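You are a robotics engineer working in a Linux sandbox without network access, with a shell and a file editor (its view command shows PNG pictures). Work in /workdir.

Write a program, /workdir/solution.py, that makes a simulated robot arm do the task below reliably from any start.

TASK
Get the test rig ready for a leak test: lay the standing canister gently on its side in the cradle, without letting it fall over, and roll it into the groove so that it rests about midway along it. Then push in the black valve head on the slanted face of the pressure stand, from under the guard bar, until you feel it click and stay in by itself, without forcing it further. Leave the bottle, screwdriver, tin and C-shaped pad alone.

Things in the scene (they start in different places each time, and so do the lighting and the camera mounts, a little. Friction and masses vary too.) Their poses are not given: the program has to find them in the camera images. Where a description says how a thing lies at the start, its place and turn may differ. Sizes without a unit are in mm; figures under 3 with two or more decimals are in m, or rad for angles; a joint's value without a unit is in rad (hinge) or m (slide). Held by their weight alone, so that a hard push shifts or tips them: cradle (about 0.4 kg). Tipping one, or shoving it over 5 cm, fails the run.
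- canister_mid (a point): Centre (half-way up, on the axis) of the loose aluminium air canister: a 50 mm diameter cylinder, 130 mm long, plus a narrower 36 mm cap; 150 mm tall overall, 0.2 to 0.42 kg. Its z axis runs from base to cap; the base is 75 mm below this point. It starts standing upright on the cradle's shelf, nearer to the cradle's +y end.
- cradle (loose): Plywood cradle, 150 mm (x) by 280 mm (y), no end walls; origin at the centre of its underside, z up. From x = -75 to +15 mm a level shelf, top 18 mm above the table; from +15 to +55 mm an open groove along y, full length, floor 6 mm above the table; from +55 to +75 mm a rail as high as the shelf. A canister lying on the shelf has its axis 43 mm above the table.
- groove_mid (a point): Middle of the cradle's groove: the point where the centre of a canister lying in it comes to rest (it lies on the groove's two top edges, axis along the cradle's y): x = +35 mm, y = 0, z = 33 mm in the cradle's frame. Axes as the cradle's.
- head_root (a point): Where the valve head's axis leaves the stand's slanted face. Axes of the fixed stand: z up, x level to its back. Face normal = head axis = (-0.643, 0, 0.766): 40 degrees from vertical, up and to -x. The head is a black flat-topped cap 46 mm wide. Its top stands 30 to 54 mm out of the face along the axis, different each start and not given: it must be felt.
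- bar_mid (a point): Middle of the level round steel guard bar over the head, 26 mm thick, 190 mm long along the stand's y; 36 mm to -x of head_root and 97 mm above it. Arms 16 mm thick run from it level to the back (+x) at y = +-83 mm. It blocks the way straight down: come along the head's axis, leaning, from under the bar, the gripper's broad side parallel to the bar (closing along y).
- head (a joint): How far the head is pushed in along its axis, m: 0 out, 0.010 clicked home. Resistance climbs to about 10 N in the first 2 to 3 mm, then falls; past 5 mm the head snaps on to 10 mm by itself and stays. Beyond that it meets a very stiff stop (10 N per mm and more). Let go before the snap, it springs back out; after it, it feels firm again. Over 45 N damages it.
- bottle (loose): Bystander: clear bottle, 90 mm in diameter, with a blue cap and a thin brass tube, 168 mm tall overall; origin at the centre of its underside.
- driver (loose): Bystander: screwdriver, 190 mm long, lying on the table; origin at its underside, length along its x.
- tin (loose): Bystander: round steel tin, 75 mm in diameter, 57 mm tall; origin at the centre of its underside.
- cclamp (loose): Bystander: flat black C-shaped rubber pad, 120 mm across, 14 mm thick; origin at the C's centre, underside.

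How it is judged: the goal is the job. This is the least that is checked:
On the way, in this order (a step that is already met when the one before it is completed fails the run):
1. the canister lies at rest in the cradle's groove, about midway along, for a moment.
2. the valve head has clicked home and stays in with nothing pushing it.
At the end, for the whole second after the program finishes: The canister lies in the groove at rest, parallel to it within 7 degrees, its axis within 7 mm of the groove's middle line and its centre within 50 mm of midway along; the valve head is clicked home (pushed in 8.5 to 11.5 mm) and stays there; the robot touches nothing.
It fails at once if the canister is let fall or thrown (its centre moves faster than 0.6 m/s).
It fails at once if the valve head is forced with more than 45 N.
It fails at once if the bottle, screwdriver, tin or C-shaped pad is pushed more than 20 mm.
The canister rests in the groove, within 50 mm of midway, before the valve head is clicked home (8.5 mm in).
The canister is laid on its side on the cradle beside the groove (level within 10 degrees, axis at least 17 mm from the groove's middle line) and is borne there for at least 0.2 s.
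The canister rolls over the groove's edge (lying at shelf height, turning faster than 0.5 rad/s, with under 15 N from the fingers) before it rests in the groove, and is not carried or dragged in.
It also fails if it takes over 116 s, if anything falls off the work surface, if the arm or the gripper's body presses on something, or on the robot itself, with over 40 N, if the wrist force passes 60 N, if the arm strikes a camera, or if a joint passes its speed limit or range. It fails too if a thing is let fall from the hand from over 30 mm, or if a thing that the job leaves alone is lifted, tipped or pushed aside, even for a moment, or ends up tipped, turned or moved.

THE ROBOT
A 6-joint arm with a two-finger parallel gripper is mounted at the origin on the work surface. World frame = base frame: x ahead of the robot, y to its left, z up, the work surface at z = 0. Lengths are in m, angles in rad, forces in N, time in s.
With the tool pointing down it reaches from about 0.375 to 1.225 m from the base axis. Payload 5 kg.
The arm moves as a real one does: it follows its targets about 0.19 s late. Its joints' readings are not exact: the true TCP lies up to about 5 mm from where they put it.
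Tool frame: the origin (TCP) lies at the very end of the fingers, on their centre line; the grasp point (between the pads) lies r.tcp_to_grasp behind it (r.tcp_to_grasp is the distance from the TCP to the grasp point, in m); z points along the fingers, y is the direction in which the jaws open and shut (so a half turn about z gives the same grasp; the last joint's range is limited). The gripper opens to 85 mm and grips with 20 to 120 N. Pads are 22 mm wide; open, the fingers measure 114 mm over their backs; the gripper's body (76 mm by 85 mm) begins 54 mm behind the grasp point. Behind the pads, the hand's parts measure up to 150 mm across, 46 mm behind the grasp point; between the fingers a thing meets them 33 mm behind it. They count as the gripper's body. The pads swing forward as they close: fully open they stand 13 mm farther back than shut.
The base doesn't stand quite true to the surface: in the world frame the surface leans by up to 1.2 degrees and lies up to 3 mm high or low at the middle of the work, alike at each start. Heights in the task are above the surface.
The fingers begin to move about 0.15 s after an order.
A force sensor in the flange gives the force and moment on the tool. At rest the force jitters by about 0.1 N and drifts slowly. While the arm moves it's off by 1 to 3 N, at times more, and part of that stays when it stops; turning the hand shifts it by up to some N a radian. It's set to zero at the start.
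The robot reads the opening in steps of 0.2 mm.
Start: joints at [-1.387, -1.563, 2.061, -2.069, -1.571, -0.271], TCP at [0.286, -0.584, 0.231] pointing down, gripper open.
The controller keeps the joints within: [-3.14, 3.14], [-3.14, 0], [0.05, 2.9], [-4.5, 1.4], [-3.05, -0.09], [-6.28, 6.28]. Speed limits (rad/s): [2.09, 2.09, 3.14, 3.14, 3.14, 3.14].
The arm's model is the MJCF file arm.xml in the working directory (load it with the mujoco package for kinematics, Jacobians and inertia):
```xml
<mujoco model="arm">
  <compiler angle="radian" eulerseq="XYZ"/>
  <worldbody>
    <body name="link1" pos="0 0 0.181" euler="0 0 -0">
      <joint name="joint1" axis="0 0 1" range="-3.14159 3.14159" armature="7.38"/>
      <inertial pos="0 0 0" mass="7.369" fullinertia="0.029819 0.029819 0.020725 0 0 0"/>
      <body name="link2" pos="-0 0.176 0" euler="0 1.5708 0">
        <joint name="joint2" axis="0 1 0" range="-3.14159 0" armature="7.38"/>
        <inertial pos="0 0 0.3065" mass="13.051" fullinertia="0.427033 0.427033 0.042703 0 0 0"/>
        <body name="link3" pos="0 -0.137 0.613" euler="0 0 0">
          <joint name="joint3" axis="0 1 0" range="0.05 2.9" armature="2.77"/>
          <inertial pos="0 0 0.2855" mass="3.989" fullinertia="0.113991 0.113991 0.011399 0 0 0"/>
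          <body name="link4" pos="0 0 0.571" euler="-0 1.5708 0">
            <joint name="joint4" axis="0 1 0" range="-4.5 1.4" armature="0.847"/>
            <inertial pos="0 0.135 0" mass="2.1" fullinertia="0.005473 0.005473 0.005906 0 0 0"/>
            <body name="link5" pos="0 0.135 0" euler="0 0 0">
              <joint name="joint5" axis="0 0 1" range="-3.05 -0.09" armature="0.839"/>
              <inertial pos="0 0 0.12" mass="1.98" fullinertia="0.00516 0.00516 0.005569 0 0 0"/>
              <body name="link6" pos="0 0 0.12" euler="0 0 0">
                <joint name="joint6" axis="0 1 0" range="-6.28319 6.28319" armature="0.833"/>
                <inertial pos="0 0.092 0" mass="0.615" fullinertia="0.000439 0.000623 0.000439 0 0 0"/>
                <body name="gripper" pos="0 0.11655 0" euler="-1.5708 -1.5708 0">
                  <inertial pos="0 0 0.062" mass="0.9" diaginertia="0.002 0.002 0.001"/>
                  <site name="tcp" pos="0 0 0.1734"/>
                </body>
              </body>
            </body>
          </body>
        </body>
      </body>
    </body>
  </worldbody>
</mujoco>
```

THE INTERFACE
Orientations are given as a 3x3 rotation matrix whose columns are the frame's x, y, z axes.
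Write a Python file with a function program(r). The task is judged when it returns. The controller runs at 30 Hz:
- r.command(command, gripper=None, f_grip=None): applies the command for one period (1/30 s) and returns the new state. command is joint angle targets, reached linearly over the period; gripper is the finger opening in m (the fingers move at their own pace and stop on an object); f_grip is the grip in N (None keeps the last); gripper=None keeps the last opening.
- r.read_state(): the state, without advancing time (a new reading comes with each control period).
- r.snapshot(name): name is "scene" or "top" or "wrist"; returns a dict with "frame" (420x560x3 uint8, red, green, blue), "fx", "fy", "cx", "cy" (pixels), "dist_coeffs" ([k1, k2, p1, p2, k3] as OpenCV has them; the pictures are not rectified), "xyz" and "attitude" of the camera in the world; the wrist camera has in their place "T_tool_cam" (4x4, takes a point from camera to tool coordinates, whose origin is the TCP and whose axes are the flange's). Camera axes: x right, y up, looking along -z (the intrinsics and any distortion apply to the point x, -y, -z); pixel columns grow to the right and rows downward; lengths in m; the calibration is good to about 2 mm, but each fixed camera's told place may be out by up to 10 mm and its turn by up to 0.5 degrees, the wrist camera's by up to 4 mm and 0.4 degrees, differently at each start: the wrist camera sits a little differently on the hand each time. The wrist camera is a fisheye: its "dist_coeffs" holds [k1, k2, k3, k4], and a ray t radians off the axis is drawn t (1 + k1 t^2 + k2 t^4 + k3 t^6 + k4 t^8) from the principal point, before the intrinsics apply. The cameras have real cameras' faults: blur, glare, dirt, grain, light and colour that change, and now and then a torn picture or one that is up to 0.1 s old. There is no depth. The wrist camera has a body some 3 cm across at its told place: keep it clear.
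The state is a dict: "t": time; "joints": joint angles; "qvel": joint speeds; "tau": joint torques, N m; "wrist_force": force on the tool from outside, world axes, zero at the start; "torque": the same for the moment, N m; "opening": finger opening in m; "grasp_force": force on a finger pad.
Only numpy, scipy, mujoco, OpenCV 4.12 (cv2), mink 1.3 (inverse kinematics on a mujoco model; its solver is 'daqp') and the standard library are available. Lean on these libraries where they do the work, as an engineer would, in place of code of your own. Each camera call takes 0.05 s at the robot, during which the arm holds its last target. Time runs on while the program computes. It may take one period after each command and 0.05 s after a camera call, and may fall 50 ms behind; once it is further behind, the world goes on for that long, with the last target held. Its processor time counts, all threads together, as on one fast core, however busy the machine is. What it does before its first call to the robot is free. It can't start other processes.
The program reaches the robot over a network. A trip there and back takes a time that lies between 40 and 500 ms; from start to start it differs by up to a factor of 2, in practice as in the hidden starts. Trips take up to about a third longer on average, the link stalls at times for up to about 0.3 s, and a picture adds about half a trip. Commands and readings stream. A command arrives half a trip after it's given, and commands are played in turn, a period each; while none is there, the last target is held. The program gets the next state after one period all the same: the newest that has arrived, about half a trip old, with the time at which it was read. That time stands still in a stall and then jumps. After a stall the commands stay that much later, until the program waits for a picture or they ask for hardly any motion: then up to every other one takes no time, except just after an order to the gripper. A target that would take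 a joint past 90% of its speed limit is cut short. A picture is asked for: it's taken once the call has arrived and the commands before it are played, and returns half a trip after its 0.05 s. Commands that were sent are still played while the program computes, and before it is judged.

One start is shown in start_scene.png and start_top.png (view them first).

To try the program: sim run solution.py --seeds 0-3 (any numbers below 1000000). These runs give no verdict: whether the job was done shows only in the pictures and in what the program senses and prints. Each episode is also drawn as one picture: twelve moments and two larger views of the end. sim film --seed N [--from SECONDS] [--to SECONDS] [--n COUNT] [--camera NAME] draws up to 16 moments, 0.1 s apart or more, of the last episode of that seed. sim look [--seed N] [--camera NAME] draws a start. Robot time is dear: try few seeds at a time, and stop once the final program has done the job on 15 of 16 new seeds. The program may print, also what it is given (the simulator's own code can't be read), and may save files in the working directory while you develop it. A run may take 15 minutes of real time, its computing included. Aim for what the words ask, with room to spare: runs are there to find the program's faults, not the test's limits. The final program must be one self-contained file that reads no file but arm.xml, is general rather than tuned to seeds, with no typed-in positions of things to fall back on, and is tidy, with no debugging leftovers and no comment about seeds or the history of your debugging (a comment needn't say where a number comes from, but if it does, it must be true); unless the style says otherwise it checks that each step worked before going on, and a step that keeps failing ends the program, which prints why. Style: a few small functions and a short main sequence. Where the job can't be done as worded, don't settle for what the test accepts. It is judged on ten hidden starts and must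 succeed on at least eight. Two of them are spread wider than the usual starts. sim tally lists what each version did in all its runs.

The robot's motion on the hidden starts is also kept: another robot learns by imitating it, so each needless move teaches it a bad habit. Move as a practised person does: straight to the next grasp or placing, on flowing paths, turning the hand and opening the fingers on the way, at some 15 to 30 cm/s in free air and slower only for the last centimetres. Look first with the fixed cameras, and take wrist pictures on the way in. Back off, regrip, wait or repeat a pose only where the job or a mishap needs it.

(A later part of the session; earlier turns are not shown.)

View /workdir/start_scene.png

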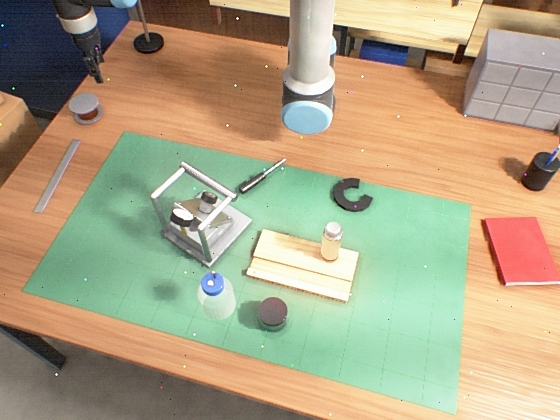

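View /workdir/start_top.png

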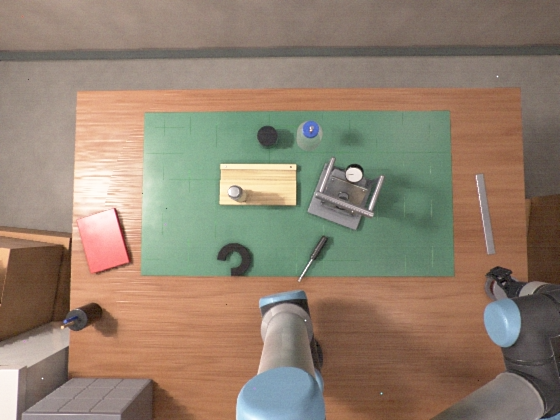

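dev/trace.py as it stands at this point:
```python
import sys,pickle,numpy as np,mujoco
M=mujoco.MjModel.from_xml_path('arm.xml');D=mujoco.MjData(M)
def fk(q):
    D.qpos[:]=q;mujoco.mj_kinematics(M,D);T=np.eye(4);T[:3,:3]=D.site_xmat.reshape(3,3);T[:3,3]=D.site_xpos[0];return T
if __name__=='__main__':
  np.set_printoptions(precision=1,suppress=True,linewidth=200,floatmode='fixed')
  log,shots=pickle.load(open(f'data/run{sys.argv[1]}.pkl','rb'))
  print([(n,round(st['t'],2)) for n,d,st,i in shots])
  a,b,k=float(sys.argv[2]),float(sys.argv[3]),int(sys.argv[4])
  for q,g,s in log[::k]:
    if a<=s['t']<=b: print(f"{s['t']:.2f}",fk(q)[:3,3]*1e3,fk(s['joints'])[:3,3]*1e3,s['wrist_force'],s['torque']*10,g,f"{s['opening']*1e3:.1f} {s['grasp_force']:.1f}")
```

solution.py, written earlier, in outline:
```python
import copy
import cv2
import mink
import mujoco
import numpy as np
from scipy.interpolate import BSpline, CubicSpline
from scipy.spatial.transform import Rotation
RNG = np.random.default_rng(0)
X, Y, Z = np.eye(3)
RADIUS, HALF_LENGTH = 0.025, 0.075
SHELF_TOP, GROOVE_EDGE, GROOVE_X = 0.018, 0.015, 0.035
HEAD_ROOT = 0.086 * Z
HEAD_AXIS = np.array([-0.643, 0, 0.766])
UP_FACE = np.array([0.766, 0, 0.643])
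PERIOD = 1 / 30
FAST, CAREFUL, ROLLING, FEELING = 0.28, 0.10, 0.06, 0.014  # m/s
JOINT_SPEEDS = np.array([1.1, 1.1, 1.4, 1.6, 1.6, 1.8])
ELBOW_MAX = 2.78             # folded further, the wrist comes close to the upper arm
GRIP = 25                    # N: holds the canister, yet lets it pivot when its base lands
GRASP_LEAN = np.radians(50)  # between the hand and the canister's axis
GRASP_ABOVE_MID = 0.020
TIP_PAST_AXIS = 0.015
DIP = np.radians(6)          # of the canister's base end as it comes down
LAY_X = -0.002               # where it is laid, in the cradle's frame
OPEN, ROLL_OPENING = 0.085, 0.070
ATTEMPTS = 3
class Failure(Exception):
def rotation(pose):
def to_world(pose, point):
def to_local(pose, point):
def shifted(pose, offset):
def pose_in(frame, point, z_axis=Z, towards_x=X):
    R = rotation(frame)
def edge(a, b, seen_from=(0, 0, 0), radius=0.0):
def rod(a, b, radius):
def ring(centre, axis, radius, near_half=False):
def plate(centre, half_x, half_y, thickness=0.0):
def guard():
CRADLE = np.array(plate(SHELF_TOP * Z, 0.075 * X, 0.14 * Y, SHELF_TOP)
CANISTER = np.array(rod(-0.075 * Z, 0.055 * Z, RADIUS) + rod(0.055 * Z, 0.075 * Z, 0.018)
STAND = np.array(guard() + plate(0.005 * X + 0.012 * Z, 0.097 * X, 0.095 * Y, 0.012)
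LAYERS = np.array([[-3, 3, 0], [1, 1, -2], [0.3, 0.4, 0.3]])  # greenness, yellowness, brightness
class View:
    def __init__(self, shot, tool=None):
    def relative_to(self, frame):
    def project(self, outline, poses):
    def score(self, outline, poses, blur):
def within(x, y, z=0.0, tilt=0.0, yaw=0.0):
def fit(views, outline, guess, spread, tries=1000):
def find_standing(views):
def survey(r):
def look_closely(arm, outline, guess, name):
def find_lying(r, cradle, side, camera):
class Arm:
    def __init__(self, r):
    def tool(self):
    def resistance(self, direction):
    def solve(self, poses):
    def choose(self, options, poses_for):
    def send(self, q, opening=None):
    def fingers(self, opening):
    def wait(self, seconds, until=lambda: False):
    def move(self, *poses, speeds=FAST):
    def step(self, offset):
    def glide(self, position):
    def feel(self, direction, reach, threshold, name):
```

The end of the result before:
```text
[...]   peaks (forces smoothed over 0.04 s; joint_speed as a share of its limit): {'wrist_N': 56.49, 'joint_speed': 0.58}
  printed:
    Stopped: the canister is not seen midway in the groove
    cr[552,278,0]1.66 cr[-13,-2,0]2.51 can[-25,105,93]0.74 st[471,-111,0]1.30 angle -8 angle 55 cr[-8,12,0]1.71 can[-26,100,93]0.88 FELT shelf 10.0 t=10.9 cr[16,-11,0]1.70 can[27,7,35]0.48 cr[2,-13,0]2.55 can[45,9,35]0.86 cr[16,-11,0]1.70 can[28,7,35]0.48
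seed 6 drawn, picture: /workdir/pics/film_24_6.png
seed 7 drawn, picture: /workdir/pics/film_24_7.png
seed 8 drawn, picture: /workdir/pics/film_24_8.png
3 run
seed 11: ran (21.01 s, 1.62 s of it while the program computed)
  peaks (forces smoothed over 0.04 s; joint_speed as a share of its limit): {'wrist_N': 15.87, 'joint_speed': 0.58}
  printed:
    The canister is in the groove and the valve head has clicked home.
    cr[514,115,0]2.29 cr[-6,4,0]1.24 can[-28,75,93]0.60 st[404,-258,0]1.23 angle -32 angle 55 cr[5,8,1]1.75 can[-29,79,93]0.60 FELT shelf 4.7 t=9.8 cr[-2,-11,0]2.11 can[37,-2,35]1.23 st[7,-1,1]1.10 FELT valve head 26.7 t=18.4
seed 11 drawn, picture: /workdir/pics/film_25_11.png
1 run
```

```bash
cd /workdir; python - <<'E'
import pickle,numpy as np
for s in(6,8,11,7):
    log,_=pickle.load(open(f'data/run{s}.pkl','rb')); print(s,[(round(x['t'],1),round(float(np.linalg.norm(x['wrist_force'])))) for q,g,x in log[::3] if np.linalg.norm(x['wrist_force'])>10],[(round(x['t'],1),g) for q,g,x in log if g is not None])
E
python dev/trace.py 8 10.3 12.8 2; python dev/trace.py 6 10 12.2 2
```

View /workdir/pics/film_24_8.png

```text
6 [(7.5, 13), (10.8, 24), (10.9, 41), (11.0, 48), (11.1, 50), (19.6, 10)] [(6.9, 0.0), (10.8, 0.07), (15.9, 0.0)]
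8 [(9.8, 11), (9.9, 11), (10.0, 11), (10.1, 11), (10.2, 11), (10.3, 11), (10.4, 11), (10.5, 11), (10.6, 11), (10.7, 11), (10.8, 10), (11.0, 10), (11.1, 11), (11.2, 11), (11.3, 11), (11.4, 35), (11.5, 50), (11.6, 54), (12.2, 10), (12.5, 10), (12.7, 10), (12.9, 10), (13.0, 10), (13.1, 11), (13.3, 12), (13.4, 11), (13.5, 11), (13.6, 11), (13.8, 11), (13.9, 10)] [(7.6, 0.0), (11.4, 0.07)]
11 [(7.4, 12), (10.5, 15)] [(6.8, 0.0), (10.3, 0.07), (15.3, 0.0)]
7 [(18.2, 11), (18.3, 11)] [(5.5, 0.0), (9.4, 0.07), (15.3, 0.0)]
[('scene', 0.21), ('top', 0.52), ('wrist', 6.31), ('scene', 15.66), ('top', 16.07), ('scene', 16.48)]
10.32 [534.1 301.1  44.0] [533.9 301.1  48.5] [ 6.6  7.2 -4.8] [17.4  2.3 -0.0] None 49.0 29.5
10.40 [534.1 301.1  43.0] [533.9 301.1  47.4] [ 6.2  7.3 -4.8] [17.6  2.2 -0.0] None 49.0 29.5
10.47 [534.1 301.1  42.1] [533.9 301.1  46.5] [ 6.3  7.4 -4.7] [17.4  2.3 -0.1] None 49.0 29.5
10.53 [534.1 301.1  41.2] [533.9 301.1  45.5] [ 6.2  7.2 -4.7] [17.4  2.3  0.0] None 49.0 29.5
10.60 [534.1 301.1  40.2] [533.9 301.1  44.6] [ 6.5  7.4 -4.3] [17.4  2.4 -0.1] None 49.0 29.5
10.66 [534.1 301.0  39.3] [533.9 301.1  43.8] [ 6.2  7.3 -3.9] [17.4  2.4 -0.1] None 49.0 29.5
10.73 [534.1 301.0  38.4] [533.9 301.0  42.7] [ 6.4  7.1 -4.5] [17.4  2.3  0.1] None 49.0 29.5
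10.79 [534.1 301.0  37.4] [533.9 301.0  41.9] [ 6.5  7.3 -4.4] [17.5  2.4 -0.0] None 49.0 29.5
10.86 [534.1 301.0  36.5] [534.0 301.0  41.0] [ 6.1  7.1 -3.4] [14.7  2.2 -0.2] None 49.0 29.6
10.93 [534.1 301.0  35.6] [534.0 301.0  40.1] [ 5.5  7.7 -1.5] [11.5  2.3 -0.5] None 49.0 29.7
10.99 [534.1 301.0  34.7] [534.1 301.0  39.3] [6.0 8.4 0.1] [ 9.0  2.2 -0.8] None 49.0 29.8
11.07 [534.1 301.0  33.8] [534.2 301.1  38.4] [5.8 8.2 0.3] [ 7.7  2.0 -0.6] None 49.0 29.9
11.12 [534.1 301.0  32.9] [534.2 301.1  37.6] [ 6.2  8.7 -0.0] [ 8.2  1.2 -0.0] None 49.0 29.8
11.20 [534.1 301.0  32.0] [534.2 301.1  36.6] [ 6.0  9.3 -0.0] [8.9 1.1 0.3] None 49.0 29.8
11.26 [534.1 300.9  31.1] [534.2 301.1  35.8] [6.2 8.9 0.6] [ 7.6  1.3 -0.1] None 49.0 29.8
11.32 [534.1 300.9  31.1] [534.3 301.1  34.9] [5.9 8.8 1.5] [ 6.6  1.7 -0.5] None 49.0 29.8
11.39 [534.1 300.9  31.1] [534.6 301.1  34.5] [ 0.2  7.7 23.0] [-29.8  12.9 -10.2] 0.07 49.0 31.6
11.47 [534.1 300.9  31.1] [535.2 301.1  34.3] [-3.4  6.2 40.6] [-61.5  18.6 -17.2] None 49.0 33.0
11.53 [534.1 300.9  31.1] [535.6 301.2  34.1] [-6.3  5.5 49.6] [-76.4  24.6 -21.1] None 49.0 33.8
11.60 [534.3 301.0  30.8] [536.0 301.3  34.0] [-5.5  4.8 52.9] [-83.1  22.0 -21.1] None 49.0 34.1
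11.67 [535.0 301.0  29.7] [536.2 301.3  34.0] [-5.2  4.6 54.3] [-86.2  21.8 -21.4] None 49.0 34.2
11.73 [536.5 301.2  27.7] [534.8 301.2  32.2] [ 6.1  7.2 -1.5] [11.9  2.5 -0.4] None 57.2 0.0
11.80 [539.0 301.4  26.0] [534.2 301.0  31.4] [ 6.1  7.0 -1.4] [11.6  1.8 -0.1] None 66.9 0.0
11.87 [542.3 301.8  25.9] [534.3 301.0  30.9] [ 6.0  6.9 -1.3] [11.4  1.7 -0.2] None 70.0 0.0
11.93 [545.8 302.2  27.4] [534.8 301.0  30.2] [ 6.3  6.9 -1.3] [11.4  1.9 -0.0] None 70.0 0.0
12.00 [549.4 302.6  29.7] [535.8 301.1  28.9] [ 5.7  7.3 -1.3] [11.5  1.9 -0.3] None 70.0 0.0
12.07 [552.7 303.0  32.2] [537.6 301.3  27.6] [ 5.8  6.8 -1.9] [11.7  1.8 -0.2] None 70.0 0.0
12.13 [555.9 303.4  34.9] [540.0 301.5  26.9] [ 5.5  7.2 -1.8] [11.7  1.9 -0.1] None 70.0 0.0
12.20 [559.0 303.7  37.6] [543.0 301.8  27.3] [ 5.8  7.4 -1.6] [11.7  1.9 -0.1] None 70.0 0.0
12.27 [562.1 304.1  40.3] [546.2 302.2  28.6] [ 5.9  7.0 -1.7] [11.7  1.9 -0.2] None 70.0 0.1
12.33 [565.1 304.5  43.0] [549.5 302.6  30.4] [ 5.8  7.9 -1.5] [11.7  1.6 -0.0] None 70.0 0.0
12.39 [567.7 304.8  45.9] [552.4 303.0  32.4] [ 6.6  6.8 -2.2] [11.7  1.5  0.1] None 70.0 0.0
12.46 [569.7 305.0  49.2] [555.6 303.3  34.9] [ 6.4  7.2 -1.6] [11.7  1.5 -0.0] None 70.0 0.0
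12.53 [571.0 305.2  53.5] [559.2 303.8  37.9] [ 6.2  7.5 -2.4] [11.7  1.7  0.0] None 70.0 0.0
12.59 [571.6 305.4  58.9] [561.8 304.1  40.2] [ 6.3  7.0 -2.0] [11.6  1.5  0.1] None 70.0 0.0
12.67 [571.6 305.4  65.3] [565.0 304.5  43.4] [ 6.0  7.2 -2.0] [11.7  1.5  0.1] None 70.0 0.0
12.73 [571.2 305.5  73.0] [567.3 304.7  46.5] [ 6.9  7.3 -2.3] [11.7  1.4  0.2] None 70.0 0.0
12.80 [570.4 305.5  81.9] [569.1 305.0  50.2] [ 6.4  6.8 -1.9] [11.8  1.4  0.2] None 70.0 0.0
[('scene', 0.26), ('top', 0.66), ('wrist', 5.63), ('scene', 14.94), ('wrist', 15.63)]
10.03 [667.5 156.8  37.1] [667.1 156.9  42.3] [-4.1 -5.0 -1.4] [16.6 -0.2 -3.2] None 49.0 29.1
10.10 [667.5 156.8  36.1] [667.1 156.9  41.4] [-4.7 -5.0 -0.8] [16.4 -0.4 -3.3] None 49.0 29.1
10.17 [667.5 156.8  35.2] [667.2 156.9  40.5] [-4.4 -5.5 -0.8] [16.4 -0.3 -3.2] None 49.0 29.1
10.22 [667.5 156.8  34.3] [667.2 156.9  39.7] [-4.5 -5.8 -0.7] [15.8 -0.2 -3.2] None 49.0 29.1
10.28 [667.5 156.8  33.3] [667.2 156.8  38.9] [-4.4 -5.4  0.4] [13.6 -0.1 -3.6] None 49.0 29.3
10.37 [667.6 156.8  32.4] [667.4 156.8  37.8] [-5.1 -4.9  1.9] [10.1  0.5 -3.8] None 49.0 29.4
10.43 [667.6 156.8  31.5] [667.5 156.8  37.0] [-4.9 -4.6  3.6] [ 7.4  0.8 -4.2] None 49.0 29.5
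10.48 [667.6 156.8  30.7] [667.6 156.8  36.4] [-4.0 -4.3  4.0] [ 6.2 -0.6 -2.6] None 49.0 29.5
10.56 [667.6 156.8  29.8] [667.6 156.9  35.4] [-4.3 -4.2  4.4] [ 6.3 -0.3 -3.2] None 49.0 29.4
10.63 [667.6 156.8  28.9] [667.7 156.9  34.4] [-4.6 -4.4  4.4] [ 6.3 -0.4 -3.1] None 49.0 29.3
10.70 [667.6 156.8  28.9] [667.7 156.8  33.5] [-4.1 -4.9  4.6] [ 5.6 -1.4 -2.3] None 49.0 29.2
10.77 [667.6 156.8  28.9] [667.7 156.8  32.6] [-6.7 -2.5 11.4] [-1.4  3.7 -5.9] 0.07 49.0 30.0
10.83 [667.6 156.8  28.9] [668.2 156.8  32.3] [-10.9  -4.4  26.8] [-28.6  17.3 -15.0] None 49.0 31.0
10.90 [667.6 156.8  28.9] [668.7 156.7  32.1] [-14.5  -4.3  38.4] [-46.0  25.5 -20.0] None 49.0 32.0
10.97 [667.8 156.8  28.6] [669.2 156.7  32.0] [-9.8 -4.2 38.1] [-46.0  13.8 -13.4] None 49.0 32.0
11.02 [668.5 156.7  27.5] [669.4 156.7  31.9] [-15.0  -4.2  45.7] [-57.9  26.4 -21.3] None 49.0 32.6
11.09 [670.1 156.6  25.5] [669.6 156.7  31.8] [-15.1  -4.5  47.7] [-61.9  27.1 -21.9] None 49.0 32.7
11.17 [672.7 156.5  23.9] [668.3 156.9  30.0] [-3.9 -5.6  1.6] [11.0  0.4 -3.6] None 57.4 0.0
11.22 [675.9 156.4  23.9] [667.7 156.8  29.2] [-3.9 -5.7  1.8] [10.7 -0.1 -3.2] None 65.8 0.0
11.29 [679.5 156.2  25.5] [667.8 156.8  28.8] [-4.1 -5.8  2.5] [10.3 -0.1 -3.1] None 69.9 0.0
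11.37 [683.0 156.1  27.8] [668.3 156.8  28.0] [-4.6 -5.9  1.8] [10.4  0.1 -3.4] None 70.0 0.0
11.43 [686.3 155.9  30.4] [669.4 156.7  26.7] [-4.5 -5.4  2.1] [10.5  0.0 -3.5] None 70.0 0.0
11.50 [689.4 155.8  33.1] [671.2 156.6  25.4] [-4.6 -5.5  1.7] [10.8  0.1 -3.5] None 70.0 0.0
11.57 [692.5 155.7  35.9] [673.6 156.5  24.8] [-4.8 -5.9  1.2] [11.2  0.2 -3.4] None 70.0 0.0
11.63 [695.5 155.6  38.8] [676.6 156.3  25.2] [-4.7 -6.1  1.3] [10.9  0.1 -3.5] None 70.0 0.0
11.70 [698.4 155.4  41.5] [679.8 156.2  26.6] [-5.0 -5.7  1.4] [11.7  2.0 -5.0] None 70.0 0.9
11.77 [701.0 155.3  44.4] [683.1 156.1  28.6] [-3.7 -5.4  1.5] [10.9 -0.1 -3.1] None 70.0 0.0
11.82 [703.0 155.3  47.8] [685.6 156.0  30.3] [-4.9 -5.6  1.8] [10.3  1.0 -4.0] None 70.0 0.2
11.90 [704.2 155.2  52.1] [689.5 155.8  33.5] [-5.2 -5.5  1.7] [10.8 -0.0 -3.4] None 70.0 0.0
11.97 [704.7 155.2  57.5] [692.7 155.7  36.2] [-5.4 -5.6  1.9] [10.5  0.8 -3.8] None 70.0 0.1
12.03 [704.6 155.3  64.0] [695.6 155.6  39.0] [-4.9 -5.4  1.3] [10.9 -0.2 -3.3] None 70.0 0.0
12.09 [704.0 155.4  71.6] [698.0 155.5  41.5] [-4.4 -6.0  1.2] [11.0 -0.2 -3.2] None 70.0 0.0
12.17 [703.0 155.5  80.5] [700.7 155.3  45.1] [-4.1 -5.5  1.2] [10.8 -0.2 -3.2] None 70.0 0.0
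```

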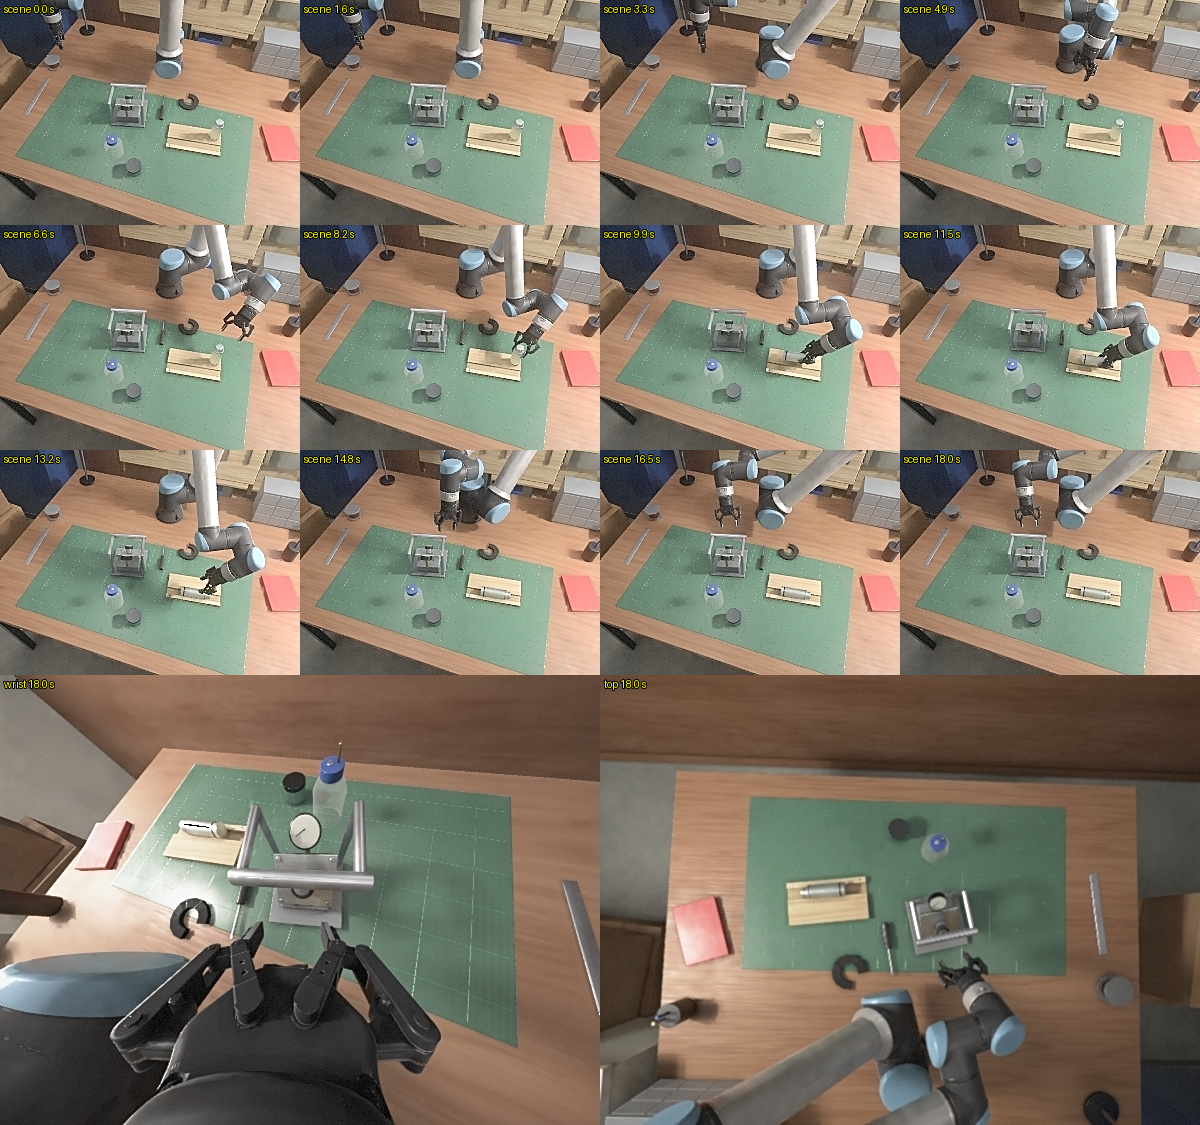

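```bash
cd /workdir; python - <<'E'
import sys,pickle; sys.path[:0]=['.','dev']
import numpy as np, cv2, solution as S, tv
from trace import fk
np.set_printoptions(precision=4,suppress=True,linewidth=200)
ims=[];im2=[]
for s in(17,1,6,7,8,11):
    log,shots=pickle.load(open(f'data/run{s}.pkl','rb'))
    class R:
        def snapshot(_,n): return [d for k,d,_,_ in shots if k==n][0]
    cr,ce,st=S.survey(R()); side=-np.sign(S.to_local(cr,st[:3])[1])
    n,d,x,_=shots[2]; v=S.View(d,fk(x['joints']))
    for k in range(2):
        p,sc=S.fit([v],S.CRADLE,cr,S.within(.03,.03,.012,.03,.04),2000); print(s,side,p,round(sc,2))
    ims.append(tv.draw(v,tv.rect(d),[(S.CRADLE,p),(S.CANISTER,S.pose_in(p,S.find_standing([v.relative_to(p)])[0]))],2,(130,100,430,380)))
    for n,d,x,_ in shots[3:5 if s==8 else 4]:
        v=S.View(d); c,_=S.fit([v],S.CRADLE,cr,S.within(.03,.03,yaw=.04)); w=v.relative_to(c)
        u=w.project(S.CRADLE,np.zeros((1,6)))[0][0].mean(1).astype(int)
        im2.append(tv.draw(w,tv.rect(d),[(S.CANISTER,[.035,0,.033,-side*np.pi/2,0,0])],4,(u[0]-56,u[1]-40,u[0]+56,u[1]+40)))
cv2.imwrite('/tmp/z.png',np.vstack([np.hstack(ims[:3]),np.hstack(ims[3:])]))
im2.append(im2[0]*0); cv2.imwrite('/tmp/z2.png',np.vstack([np.hstack(im2[:4]),np.hstack(im2[4:])]))
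E
```

View /tmp/z.png

View /tmp/z2.png

```text
17 1.0 [ 0.5772  0.1404  0.0035 -0.0194 -0.0238 -0.0649] 1.57
17 1.0 [ 0.5768  0.1402  0.0042 -0.0162 -0.0227 -0.0632] 1.56
1 -1.0 [ 0.5576 -0.1176  0.0064  0.009  -0.0131  0.1977] 1.41
1 -1.0 [ 0.5602 -0.1179  0.0039 -0.0064  0.0148  0.1863] 1.4
6 1.0 [ 0.6699  0.1449 -0.0007 -0.0076 -0.03   -0.0461] 1.33
6 1.0 [ 0.6698  0.1428 -0.0013  0.0224 -0.03   -0.0384] 1.33
7 -1.0 [ 0.58   -0.2609  0.0036 -0.0175 -0.03   -0.1043] 1.43
7 -1.0 [ 0.5787 -0.263   0.0055 -0.0075 -0.0298 -0.101 ] 1.42
8 1.0 [0.5355 0.2899 0.0021 0.0146 0.     0.1235] 1.67
8 1.0 [ 0.5374  0.2896 -0.0004 -0.0105  0.0238  0.1111] 1.68
11 1.0 [ 0.5164  0.126   0.0013  0.0152 -0.0207 -0.177 ] 1.73
11 1.0 [ 0.5166  0.1257  0.0014  0.0212 -0.0097 -0.1802] 1.73
```

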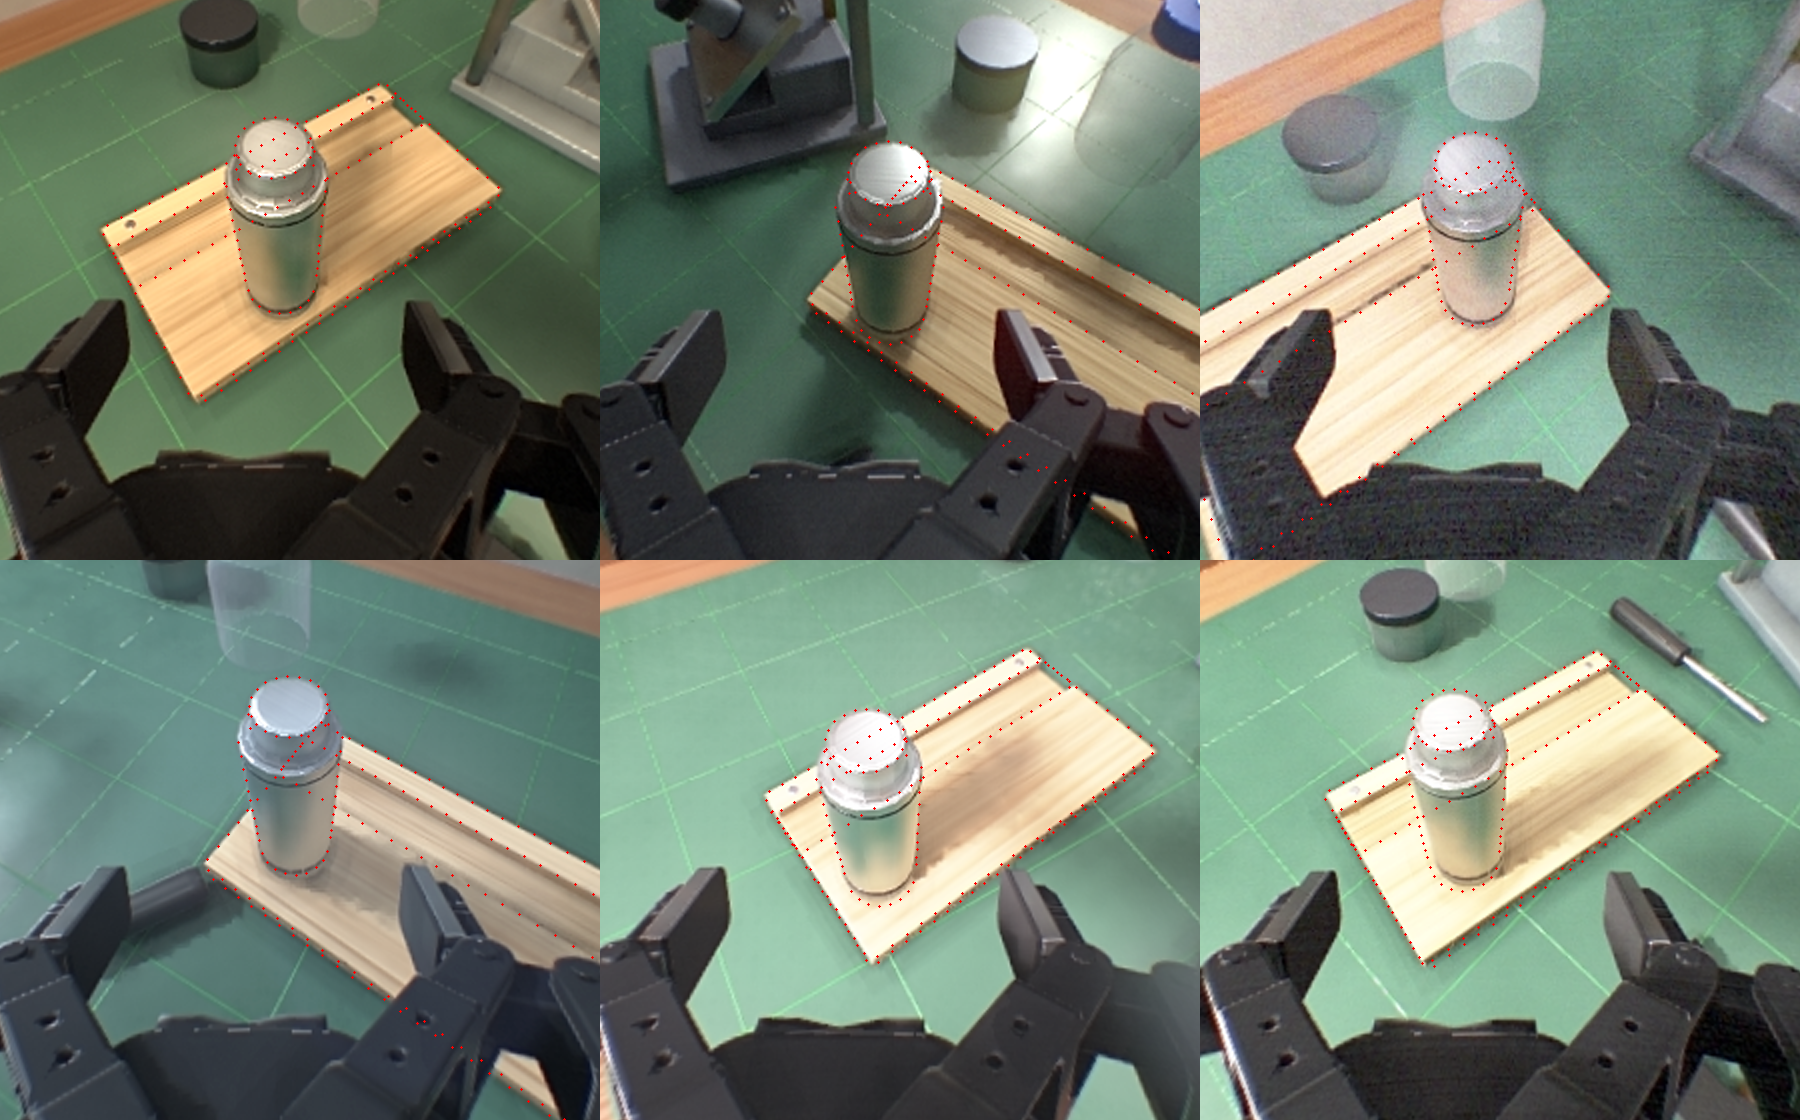

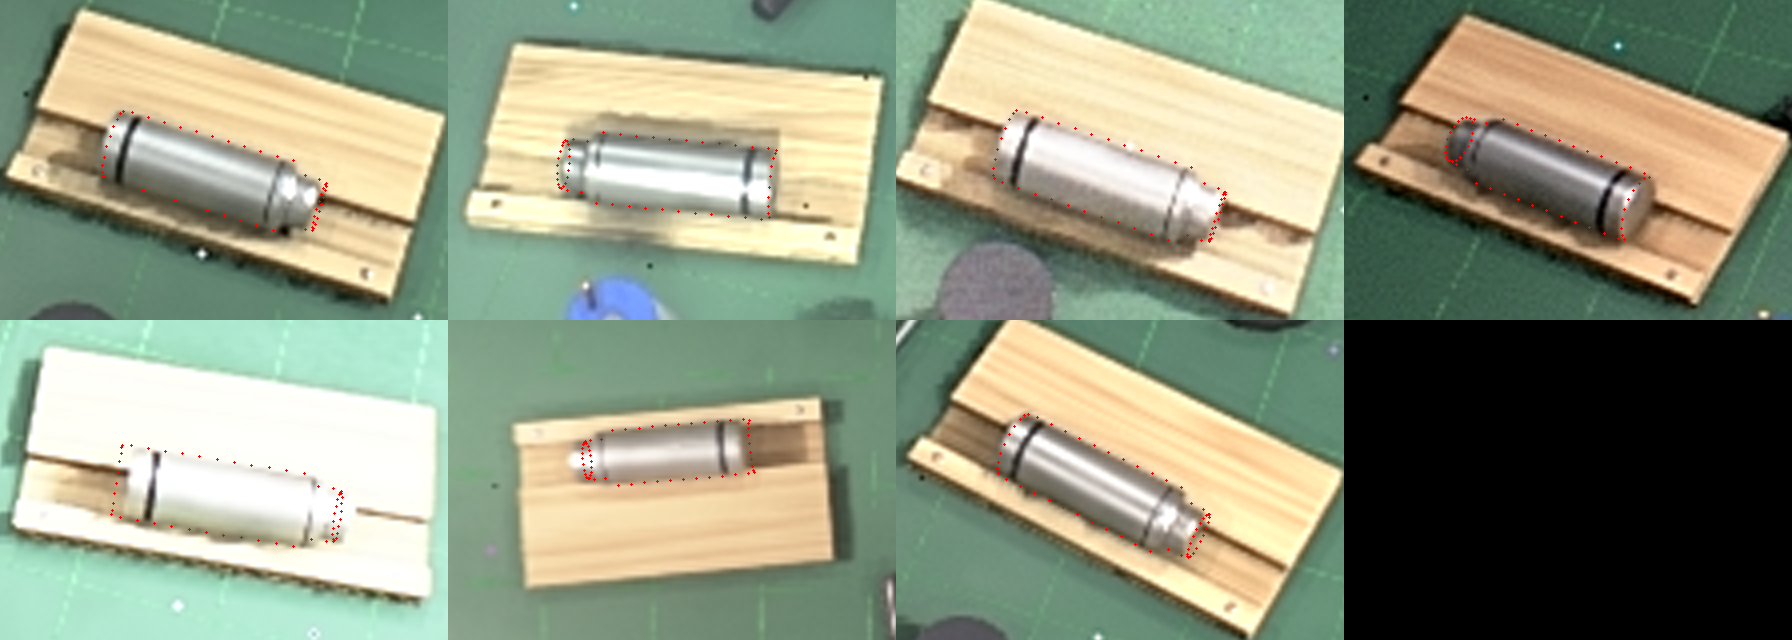

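```bash
cd /workdir; cat > dev/candims.py <<'E'
import sys,pickle; sys.path[:0]=['.','dev']
import numpy as np, cv2, solution as S, tv
from solution import *
from trace import fk
np.set_printoptions(precision=4,suppress=True,linewidth=200)
V=[];P=[];W=[];F=[];CE=[]
for s in(17,1,6,7,8,11):
    log,shots=pickle.load(open(f'data/run{s}.pkl','rb'))
    class R:
        def snapshot(_,n): return [d for k,d,_,_ in shots if k==n][0]
    cr,ce,st=S.survey(R()); side=-np.sign(S.to_local(cr,st[:3])[1])
    n,d,x,_=shots[2]; v=S.View(d,fk(x['joints']))
    o=[S.fit([v],S.CRADLE,cr,S.within(.03,.03,.012,0,.04),2000) for k in range(3)]; print(s,*[f'{p[[0,1,2,5]]}{sc:.2f}' for p,sc in o])
    V.append(v.relative_to(o[0][0]));P.append(np.r_[ce,0,0,0]);F.append(tv.rect(d))
    n,d,x,_=shots[3]; v=S.View(d); c,_=S.fit([v],S.CRADLE,cr,S.within(.03,.03,yaw=.04))
    V.append(v.relative_to(c));P.append(np.array([.035,0,.033,-side*np.pi/2,0,0]));F.append(tv.rect(d))
    for n,d,x,_ in shots[:2]:
        v=S.View(d); c,_=S.fit([v],S.CRADLE,cr,S.within(.03,.03,yaw=.04)); V.append(v.relative_to(c));P.append(np.r_[ce,0,0,0]);F.append(tv.rect(d))
def can(p):
    b1,b2,t1,t2,zc,rc=p
    return np.array(rod(-.07*Z,.048*Z,.025)+rod(.055*Z,.072*Z,.018)+sum([ring(z*Z,Z,.025,True) for z in(b1,b2,t1,t2)],[])+ring(.075*Z,Z,rc))
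p=np.array([-.064,-.056,.04,.046,.075,.017])
for it in range(4):
    o=can(p); R_=[fit([v],o,g,within(.008 if g[3]==0 else 0,.008),200) for v,g in zip(V,P)]; P=[r[0] for r in R_]
    for j in (0,1,2,3,5):
        c=p[j]+np.linspace(-.002,.002,9)
        p[j]=c[np.argmax([sum(v.score(oo,g[None],1)[0] for v,g in zip(V,P)) for oo in[can(np.r_[p[:j],x,p[j+1:]]) for x in c]])]
    print(p,np.array([r[1] for r in R_]).round(2))
print((np.array(P)[:,:2]*1e3).round(1).reshape(6,8))
ims=[]
for i in [0,4,8,12,16,20,1,5,9,13,17,21]:
    u=V[i].project(o,P[i][None])[0][0].mean(1).astype(int); h=66 if i%4==0 else 33; w=h*2//3 if i%4==0 else 44
    ims.append(cv2.resize(tv.draw(V[i],F[i],[(can(p),P[i])],5 if i%4==0 else 4,(u[0]-w,u[1]-h,u[0]+w,u[1]+h)),(330,495 if i%4==0 else 248)))
cv2.imwrite('/tmp/z.png',np.vstack([np.hstack(ims[:6]),np.hstack(ims[6:])]))
E
python dev/candims.py
```

View /tmp/z.png

```text
17 [ 0.5777  0.1403  0.0038 -0.0577]1.55 [ 0.5773  0.1403  0.0043 -0.0594]1.55 [ 0.5779  0.1402  0.0036 -0.0573]1.55
1 [ 0.5572 -0.1176  0.0076  0.1944]1.40 [ 0.5574 -0.1174  0.0069  0.1951]1.40 [ 0.5574 -0.1175  0.007   0.1948]1.40
6 [ 0.6688  0.1471  0.003  -0.0491]1.28 [ 0.6684  0.1474  0.0031 -0.0476]1.28 [ 0.6683  0.1474  0.0032 -0.0479]1.28
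7 [ 0.5782 -0.2633  0.0072 -0.098 ]1.39 [ 0.5781 -0.2634  0.0074 -0.0987]1.39 [ 0.578  -0.2636  0.0076 -0.0995]1.39
8 [0.5356 0.2896 0.0019 0.1159]1.70 [0.5357 0.2895 0.0018 0.1158]1.70 [0.5359 0.2897 0.0016 0.1166]1.70
11 [ 0.5173  0.1258 -0.0003 -0.1891]1.61 [ 0.5171  0.1259 -0.0001 -0.1899]1.61 [ 0.5172  0.1258 -0.0001 -0.1894]1.61
[-0.065  -0.0545  0.042   0.048   0.075   0.0165] [0.74 0.53 0.57 0.71 0.61 0.41 0.63 0.59 0.54 0.47 0.75 0.79 0.67 0.29 0.66 0.89 0.53 0.14 0.5  0.75 0.51 0.39 0.52 0.29]
[-0.067  -0.054   0.044   0.049   0.075   0.0165] [0.79 0.55 0.57 0.74 0.68 0.43 0.62 0.62 0.55 0.48 0.78 0.78 0.69 0.32 0.69 0.9  0.55 0.17 0.54 0.73 0.54 0.41 0.58 0.23]
[-0.069  -0.054   0.046   0.051   0.075   0.0165] [0.8  0.55 0.57 0.76 0.68 0.43 0.62 0.65 0.55 0.47 0.82 0.78 0.69 0.31 0.76 0.9  0.58 0.16 0.56 0.73 0.55 0.44 0.63 0.26]
[-0.071  -0.0535  0.048   0.053   0.075   0.0165] [0.82 0.56 0.57 0.79 0.67 0.43 0.62 0.68 0.56 0.5  0.84 0.78 0.73 0.33 0.83 0.9  0.6  0.15 0.58 0.72 0.56 0.49 0.67 0.26]
[[-44.2  52.   35.   -4.2 -48.1  59.6 -43.3  52.3]
 [-43.6  87.2  35.   -2.9 -40.6  79.9 -43.5  86.2]
 [-22.9 -61.1  35.   -1.4 -24.6 -62.1 -23.  -59.6]
 [-30.   96.2  35.   -0.5 -27.3  91.9 -29.7  95.4]
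 [-23.1 100.1  35.   11.  -25.2 103.  -24.2 105.5]
 [-29.1  74.6  35.   -4.9 -29.7  74.3 -26.6  87.5]]
```

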